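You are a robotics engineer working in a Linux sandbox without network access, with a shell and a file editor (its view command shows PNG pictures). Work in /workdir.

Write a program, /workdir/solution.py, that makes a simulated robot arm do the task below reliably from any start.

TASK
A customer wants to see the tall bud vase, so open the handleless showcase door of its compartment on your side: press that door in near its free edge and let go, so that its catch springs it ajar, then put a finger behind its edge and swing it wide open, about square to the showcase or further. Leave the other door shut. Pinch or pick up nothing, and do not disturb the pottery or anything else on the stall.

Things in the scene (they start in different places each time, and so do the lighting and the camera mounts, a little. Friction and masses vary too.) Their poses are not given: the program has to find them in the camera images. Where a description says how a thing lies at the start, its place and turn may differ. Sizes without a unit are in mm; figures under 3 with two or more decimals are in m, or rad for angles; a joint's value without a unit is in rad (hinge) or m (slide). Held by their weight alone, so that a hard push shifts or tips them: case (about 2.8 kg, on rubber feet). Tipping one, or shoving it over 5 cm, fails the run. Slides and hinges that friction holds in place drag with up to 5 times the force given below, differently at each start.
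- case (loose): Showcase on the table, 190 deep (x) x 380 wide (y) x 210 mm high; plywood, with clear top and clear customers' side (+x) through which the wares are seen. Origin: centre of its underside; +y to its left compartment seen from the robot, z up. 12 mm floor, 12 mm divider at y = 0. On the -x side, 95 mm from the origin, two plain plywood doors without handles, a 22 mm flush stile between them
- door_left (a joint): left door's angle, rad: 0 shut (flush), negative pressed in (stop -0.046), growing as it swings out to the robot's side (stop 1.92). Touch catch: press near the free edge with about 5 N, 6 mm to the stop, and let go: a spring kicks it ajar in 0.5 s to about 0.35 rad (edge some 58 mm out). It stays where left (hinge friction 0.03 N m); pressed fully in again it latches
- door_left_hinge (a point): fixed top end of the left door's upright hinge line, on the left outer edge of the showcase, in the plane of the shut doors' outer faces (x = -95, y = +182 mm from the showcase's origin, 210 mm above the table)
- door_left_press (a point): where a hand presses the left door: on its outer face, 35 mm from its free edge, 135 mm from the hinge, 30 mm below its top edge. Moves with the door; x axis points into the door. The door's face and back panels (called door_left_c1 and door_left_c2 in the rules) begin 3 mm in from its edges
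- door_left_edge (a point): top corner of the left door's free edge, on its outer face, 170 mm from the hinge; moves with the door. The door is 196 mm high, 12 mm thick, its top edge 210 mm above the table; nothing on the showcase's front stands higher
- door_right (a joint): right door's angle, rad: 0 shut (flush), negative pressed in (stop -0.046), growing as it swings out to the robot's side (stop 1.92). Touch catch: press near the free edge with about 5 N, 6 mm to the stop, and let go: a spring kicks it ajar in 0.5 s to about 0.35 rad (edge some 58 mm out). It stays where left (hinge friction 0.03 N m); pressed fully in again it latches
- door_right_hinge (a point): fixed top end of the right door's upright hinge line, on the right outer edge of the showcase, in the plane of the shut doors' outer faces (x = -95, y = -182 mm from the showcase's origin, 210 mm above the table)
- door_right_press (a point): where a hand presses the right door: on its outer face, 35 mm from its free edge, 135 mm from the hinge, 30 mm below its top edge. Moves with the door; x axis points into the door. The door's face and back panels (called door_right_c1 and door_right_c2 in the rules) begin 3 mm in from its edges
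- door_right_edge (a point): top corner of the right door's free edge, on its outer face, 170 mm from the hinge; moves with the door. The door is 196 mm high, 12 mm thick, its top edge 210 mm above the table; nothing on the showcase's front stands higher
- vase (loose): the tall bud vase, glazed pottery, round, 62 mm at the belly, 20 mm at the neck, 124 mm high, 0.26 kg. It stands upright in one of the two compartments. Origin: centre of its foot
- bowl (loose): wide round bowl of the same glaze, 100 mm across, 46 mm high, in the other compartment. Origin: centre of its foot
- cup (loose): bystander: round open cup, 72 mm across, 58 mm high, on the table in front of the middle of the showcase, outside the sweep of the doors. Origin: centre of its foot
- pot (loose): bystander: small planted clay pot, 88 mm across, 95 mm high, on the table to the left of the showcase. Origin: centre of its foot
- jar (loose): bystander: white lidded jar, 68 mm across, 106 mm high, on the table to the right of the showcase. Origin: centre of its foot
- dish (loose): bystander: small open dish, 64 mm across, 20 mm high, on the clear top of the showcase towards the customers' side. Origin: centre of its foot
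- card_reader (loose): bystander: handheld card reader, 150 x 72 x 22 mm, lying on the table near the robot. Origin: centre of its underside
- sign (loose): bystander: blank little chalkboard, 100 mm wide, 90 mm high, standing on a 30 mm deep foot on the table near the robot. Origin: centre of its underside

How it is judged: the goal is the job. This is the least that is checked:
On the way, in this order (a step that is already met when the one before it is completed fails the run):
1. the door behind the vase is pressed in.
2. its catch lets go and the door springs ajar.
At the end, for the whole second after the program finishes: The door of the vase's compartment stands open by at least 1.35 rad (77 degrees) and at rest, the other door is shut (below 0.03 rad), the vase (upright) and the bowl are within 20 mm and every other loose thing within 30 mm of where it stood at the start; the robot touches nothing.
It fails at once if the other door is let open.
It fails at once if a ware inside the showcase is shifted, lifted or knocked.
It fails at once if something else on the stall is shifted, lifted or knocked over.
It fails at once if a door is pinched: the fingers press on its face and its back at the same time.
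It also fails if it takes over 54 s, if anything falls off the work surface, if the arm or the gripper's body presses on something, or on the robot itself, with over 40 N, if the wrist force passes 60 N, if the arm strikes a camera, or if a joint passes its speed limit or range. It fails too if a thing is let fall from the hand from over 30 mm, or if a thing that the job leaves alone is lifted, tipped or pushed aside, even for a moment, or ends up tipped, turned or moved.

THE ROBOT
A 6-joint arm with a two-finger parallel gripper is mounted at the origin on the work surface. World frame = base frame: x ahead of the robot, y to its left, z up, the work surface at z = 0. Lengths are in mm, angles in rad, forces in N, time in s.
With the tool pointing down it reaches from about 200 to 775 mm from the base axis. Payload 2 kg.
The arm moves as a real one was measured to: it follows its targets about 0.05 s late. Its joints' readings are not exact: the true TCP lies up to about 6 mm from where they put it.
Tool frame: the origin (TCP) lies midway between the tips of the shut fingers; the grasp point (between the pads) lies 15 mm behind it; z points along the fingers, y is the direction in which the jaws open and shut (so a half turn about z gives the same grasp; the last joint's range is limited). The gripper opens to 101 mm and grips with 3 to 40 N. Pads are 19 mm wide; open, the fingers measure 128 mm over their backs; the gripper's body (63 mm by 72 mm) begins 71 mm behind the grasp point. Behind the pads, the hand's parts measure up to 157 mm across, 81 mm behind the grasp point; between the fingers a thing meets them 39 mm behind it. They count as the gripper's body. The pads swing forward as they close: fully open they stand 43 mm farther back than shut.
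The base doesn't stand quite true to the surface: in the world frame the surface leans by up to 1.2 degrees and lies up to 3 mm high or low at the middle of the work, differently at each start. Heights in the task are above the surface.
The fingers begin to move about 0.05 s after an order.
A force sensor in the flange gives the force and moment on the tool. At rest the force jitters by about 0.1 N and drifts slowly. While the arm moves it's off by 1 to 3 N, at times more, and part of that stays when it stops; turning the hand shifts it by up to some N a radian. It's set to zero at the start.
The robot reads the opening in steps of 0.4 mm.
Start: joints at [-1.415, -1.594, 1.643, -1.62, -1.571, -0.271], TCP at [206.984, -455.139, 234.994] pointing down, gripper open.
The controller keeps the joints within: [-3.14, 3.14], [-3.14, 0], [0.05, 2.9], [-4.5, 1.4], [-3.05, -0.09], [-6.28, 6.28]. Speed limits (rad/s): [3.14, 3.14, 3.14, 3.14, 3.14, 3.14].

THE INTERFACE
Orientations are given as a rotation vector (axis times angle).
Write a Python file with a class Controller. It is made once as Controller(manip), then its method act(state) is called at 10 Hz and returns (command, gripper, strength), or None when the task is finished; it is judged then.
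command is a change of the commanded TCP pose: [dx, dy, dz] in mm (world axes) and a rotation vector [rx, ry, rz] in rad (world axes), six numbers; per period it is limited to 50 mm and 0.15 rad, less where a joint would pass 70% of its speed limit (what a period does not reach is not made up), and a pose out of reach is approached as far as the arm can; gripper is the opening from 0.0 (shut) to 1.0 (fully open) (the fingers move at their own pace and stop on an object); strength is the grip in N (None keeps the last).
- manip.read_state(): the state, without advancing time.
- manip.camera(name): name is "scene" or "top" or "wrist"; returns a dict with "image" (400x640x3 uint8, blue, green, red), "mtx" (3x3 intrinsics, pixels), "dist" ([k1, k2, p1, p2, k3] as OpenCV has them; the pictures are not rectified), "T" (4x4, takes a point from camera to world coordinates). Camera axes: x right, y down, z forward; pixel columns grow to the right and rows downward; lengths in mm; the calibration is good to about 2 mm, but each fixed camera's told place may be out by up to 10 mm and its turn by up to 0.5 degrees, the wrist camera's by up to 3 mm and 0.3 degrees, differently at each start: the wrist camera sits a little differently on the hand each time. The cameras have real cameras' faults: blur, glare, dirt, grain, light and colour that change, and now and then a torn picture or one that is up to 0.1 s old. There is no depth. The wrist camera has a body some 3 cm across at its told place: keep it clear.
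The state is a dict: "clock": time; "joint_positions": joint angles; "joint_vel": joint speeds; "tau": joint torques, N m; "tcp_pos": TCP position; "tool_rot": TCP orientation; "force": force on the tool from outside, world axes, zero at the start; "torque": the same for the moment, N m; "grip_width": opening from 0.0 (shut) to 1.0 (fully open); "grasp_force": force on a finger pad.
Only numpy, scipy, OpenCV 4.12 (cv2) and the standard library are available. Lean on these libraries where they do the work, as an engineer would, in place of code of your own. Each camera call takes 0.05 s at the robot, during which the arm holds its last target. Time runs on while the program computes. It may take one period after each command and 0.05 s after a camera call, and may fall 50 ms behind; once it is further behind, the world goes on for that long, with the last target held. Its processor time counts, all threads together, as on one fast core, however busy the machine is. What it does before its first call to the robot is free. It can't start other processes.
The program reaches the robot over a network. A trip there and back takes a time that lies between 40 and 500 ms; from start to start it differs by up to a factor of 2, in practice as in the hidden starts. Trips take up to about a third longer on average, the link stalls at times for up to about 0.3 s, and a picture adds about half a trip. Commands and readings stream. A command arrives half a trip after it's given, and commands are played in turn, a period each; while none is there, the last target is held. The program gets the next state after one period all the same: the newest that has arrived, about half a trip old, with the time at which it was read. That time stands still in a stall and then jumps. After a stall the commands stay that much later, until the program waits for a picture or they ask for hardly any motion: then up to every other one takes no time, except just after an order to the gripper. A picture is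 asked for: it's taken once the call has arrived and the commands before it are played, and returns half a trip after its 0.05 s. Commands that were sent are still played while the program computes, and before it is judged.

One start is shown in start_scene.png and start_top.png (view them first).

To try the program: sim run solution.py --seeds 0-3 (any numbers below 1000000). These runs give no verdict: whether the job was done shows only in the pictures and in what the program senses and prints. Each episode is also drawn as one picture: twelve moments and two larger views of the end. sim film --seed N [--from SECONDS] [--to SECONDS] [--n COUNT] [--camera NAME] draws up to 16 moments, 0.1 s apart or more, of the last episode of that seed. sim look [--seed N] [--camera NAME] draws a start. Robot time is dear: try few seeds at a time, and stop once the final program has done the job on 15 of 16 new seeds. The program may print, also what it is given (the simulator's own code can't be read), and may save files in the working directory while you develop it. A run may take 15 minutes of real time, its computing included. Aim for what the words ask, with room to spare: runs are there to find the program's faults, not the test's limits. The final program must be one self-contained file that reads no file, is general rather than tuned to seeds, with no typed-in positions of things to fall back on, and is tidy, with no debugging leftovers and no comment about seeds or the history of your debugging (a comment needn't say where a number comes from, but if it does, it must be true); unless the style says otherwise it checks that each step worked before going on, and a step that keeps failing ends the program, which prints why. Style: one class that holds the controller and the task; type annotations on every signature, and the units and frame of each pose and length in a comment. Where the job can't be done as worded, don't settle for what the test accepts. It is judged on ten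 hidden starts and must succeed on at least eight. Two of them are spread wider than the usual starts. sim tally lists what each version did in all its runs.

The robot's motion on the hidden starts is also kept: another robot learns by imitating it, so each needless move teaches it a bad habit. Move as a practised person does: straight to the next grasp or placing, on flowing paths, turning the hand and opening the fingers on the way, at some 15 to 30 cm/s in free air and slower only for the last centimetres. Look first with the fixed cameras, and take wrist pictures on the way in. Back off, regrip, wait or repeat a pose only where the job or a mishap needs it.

View /workdir/start_scene.png

View /workdir/start_top.png

```bash
cd /workdir; ls -la; sim --help; nproc; python3 -V
```

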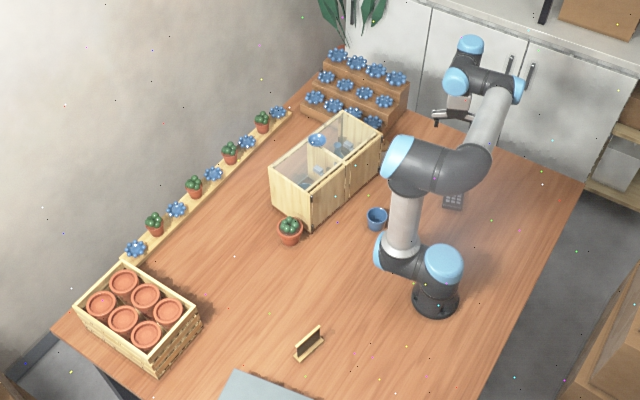

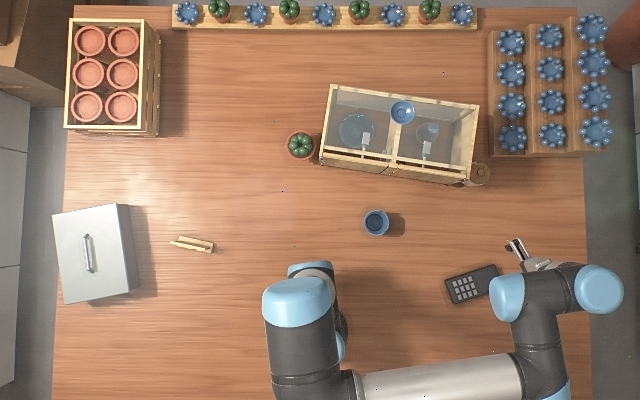

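```text
total 740
drwxr-xr-x  3 agent agent   4096 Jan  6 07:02 .
drwxr-xr-x 23 root  root    4096 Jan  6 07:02 ..
drwxr-xr-x  2 agent agent   4096 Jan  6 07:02 pics
-rw-r--r--  1 agent agent 356497 Jan  1  1970 start_scene.png
-rw-r--r--  1 agent agent 382498 Jan  1  1970 start_top.png
usage: sim [-h] {run,look,film,tally} ...

positional arguments:
  {run,look,film,tally}

options:
  -h, --help            show this help message and exit
4
Python 3.13.15
```

```bash
cd /workdir; sim run --help; sim look --help; sim film --help; ls pics; python3 -c "import matplotlib" ; pip list 2>/dev/null
cat > grab.py <<'E'
import pickle, numpy as np, time, os
class Controller:
    def __init__(s, m):
        s.m=m
    def act(s, st):
        d={'st':st}
        for n in ['top','scene','wrist']:
            d[n]=s.m.camera(n); print(n, s.m.read_state()['clock'])
        print(st)
        for n in ['top','scene','wrist']:
            print(n,d[n]['mtx'],d[n]['dist'],d[n]['T'])
        pickle.dump(d,open('data/g_%d.pkl'%(time.time()*1000),'wb'))
        return None
E
mkdir -p data; time sim run grab.py --seeds 0-1
```

```text
usage: sim run [-h] [--seeds SEEDS] [--film] program

positional arguments:
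  program

options:
  -h, --help     show this help message and exit
  --seeds SEEDS
  --film
usage: sim look [-h] [--seed SEED] [--camera CAMERA]

options:
  -h, --help       show this help message and exit
  --seed SEED
  --camera CAMERA
usage: sim film [-h] [--seed SEED] [--from START] [--to STOP] [--n N]
                [--camera CAMERA]

options:
  -h, --help       show this help message and exit
  --seed SEED
  --from START
  --to STOP
  --n N
  --camera CAMERA
seed 0: ran (1.72 s)
  peaks (forces smoothed over 0.04 s; joint_speed as a share of its limit): {'wrist_N': 0.02, 'joint_speed': 0.0}
  printed:
    top 0.1167
    scene 0.2583
    wrist 0.3917
    {'clock': 0.0, 'joint_positions': array([-1.415304, -1.5939  ,  1.6434  , -1.6203  , -1.5708  , -0.271308]), 'joint_vel': array([ 0.00045226, -0.0006593 , -0.00131791, -0.00041436, -0.00167062,
           -0.00033107]), 'tau': array([-1.85269596e-01, -2.08640076e+01, -2.25475034e+01, -2.43459652e+00,
           -7.00052063e-03,  5.85863666e-03]), 'tcp_pos': array([ 206.98177665, -455.13941453,  234.99386732]), 'tool_rot': array([ 2.64151306e+00, -1.70058242e+00, -4.72252133e-07]), 'force': array([0., 0., 0.]), 'torque': array([-6.40903719e-05, -9.01772008e-04,  5.45491266e-04]), 'grasp_force': 0.0, 'grip_width': 1.0001190476190476}
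    top [[492.    0.  319.6]
     [  0.  492.  169. ]
     [  0.    0.    1. ]] [ 0.16 -0.22  0.    0.    0.  ] [[-1.01907521e-02 -9.95101061e-01  9.83362935e-02  3.19166621e+02]
     [-9.99899560e-01  1.11095524e-02  8.80040141e-03 -2.89395752e+01]
     [-9.84976098e-03 -9.82367340e-02 -9.95114328e-01  1.44521775e+03]
     [ 0.00000000e+00  0.00000000e+00  0.00000000e+00  1.00000000e+00]]
    scene [[590.    0.  324.4]
     [  0.  590.  206.8]
     [  0.    0.    1. ]] [0. 0. 0. 0. 0.] [[-8.25905556e-01 -4.50992437e-01  3.38357554e-01 -2.38976668e+02]
     [-5.63804714e-01  6.62836501e-01 -4.92719005e-01  9.58163020e+02]
     [-2.06319254e-03 -5.97706947e-01 -8.01712011e-01  1.68932956e+03]
     [ 0.00000000e+00  0.00000000e+00  0.00000000e+00  1.00000000e+00]]
    wrist [[609.3   0.  317. ]
     [  0.  609.3 209.9]
     [  0.    0.    1. ]] [0.0073 0.     0.     0.     0.    ] [[-9.10056445e-01 -3.82996823e-01 -1.58463565e-01  2.23495151e+02]
     [-4.14484339e-01  8.40944816e-01  3.47871454e-01 -5.42086384e+02]
     [ 2.54514079e-05  3.82263325e-01 -9.24053435e-01  4.08363605e+02]
     [ 0.00000000e+00  0.00000000e+00  0.00000000e+00  1.00000000e+00]]
seed 1: ran (1.77 s)
  peaks (forces smoothed over 0.04 s; joint_speed as a share of its limit): {'wrist_N': 0.03, 'joint_speed': 0.0}
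  printed:
    top 0.125
    scene 0.275
    wrist 0.4333
    {'clock': 0.0, 'joint_positions': array([-1.415304, -1.5939  ,  1.6434  , -1.6203  , -1.5708  , -0.271296]), 'joint_vel': array([-0.00030134,  0.00028828, -0.00117754, -0.00020736,  0.00177118,
            0.00122744]), 'tau': array([ 3.55412346e-01, -2.12884833e+01, -2.25132025e+01, -2.41565882e+00,
            3.97933626e-02,  1.35760189e-02]), 'tcp_pos': array([ 206.98177665, -455.13941453,  234.99386732]), 'tool_rot': array([ 2.64150286e+00, -1.70059826e+00, -4.72203257e-07]), 'force': array([0., 0., 0.]), 'torque': array([0.01045205, 0.00696763, 0.00393845]), 'grasp_force': 0.0, 'grip_width': 1.0001190476190476}
    top [[492.    0.  319.6]
     [  0.  492.  169. ]
     [  0.    0.    1. ]] [ 0.16 -0.22  0.    0.    0.  ] [[-2.00384786e-02 -9.95676129e-01  9.07056006e-02  3.20426912e+02]
     [-9.99788599e-01  2.03736092e-02  2.77021386e-03  8.34129534e-01]
     [-4.60623628e-03 -9.06309144e-02 -9.95873898e-01  1.46258713e+03]
     [ 0.00000000e+00  0.00000000e+00  0.00000000e+00  1.00000000e+00]]
    scene [[590.    0.  324.4]
     [  0.  590.  206.8]
     [  0.    0.    1. ]] [0. 0. 0. 0. 0.] [[-8.13988173e-01 -4.70930572e-01  3.40070067e-01 -2.07922379e+02]
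     [-5.80702149e-01  6.45165791e-01 -4.96534105e-01  9.58452779e+02]
     [ 1.44315157e-02 -6.01652307e-01 -7.98627718e-01  1.64313064e+03]
     [ 0.00000000e+00  0.00000000e+00  0.00000000e+00  1.00000000e+00]]
    wrist [[609.3   0.  317. ]
     [  0.  609.3 209.9]
     [  0.    0.    1. ]] [0.0073 0.     0.     0.     0.    ] [[-9.10056466e-01 -3.82996765e-01 -1.58463585e-01  2.23495343e+02]
     [-4.14484293e-01  8.40944865e-01  3.47871392e-01 -5.42086191e+02]
     [ 2.55205227e-05  3.82263277e-01 -9.24053454e-01  4.08362517e+02]
     [ 0.00000000e+00  0.00000000e+00  0.00000000e+00  1.00000000e+00]]
2 run
Traceback (most recent call last):
  File "<string>", line 1, in <module>
    import matplotlib
ModuleNotFoundError: No module named 'matplotlib'

real	0m6.927s
user	0m0.035s
sys	0m0.004s
```

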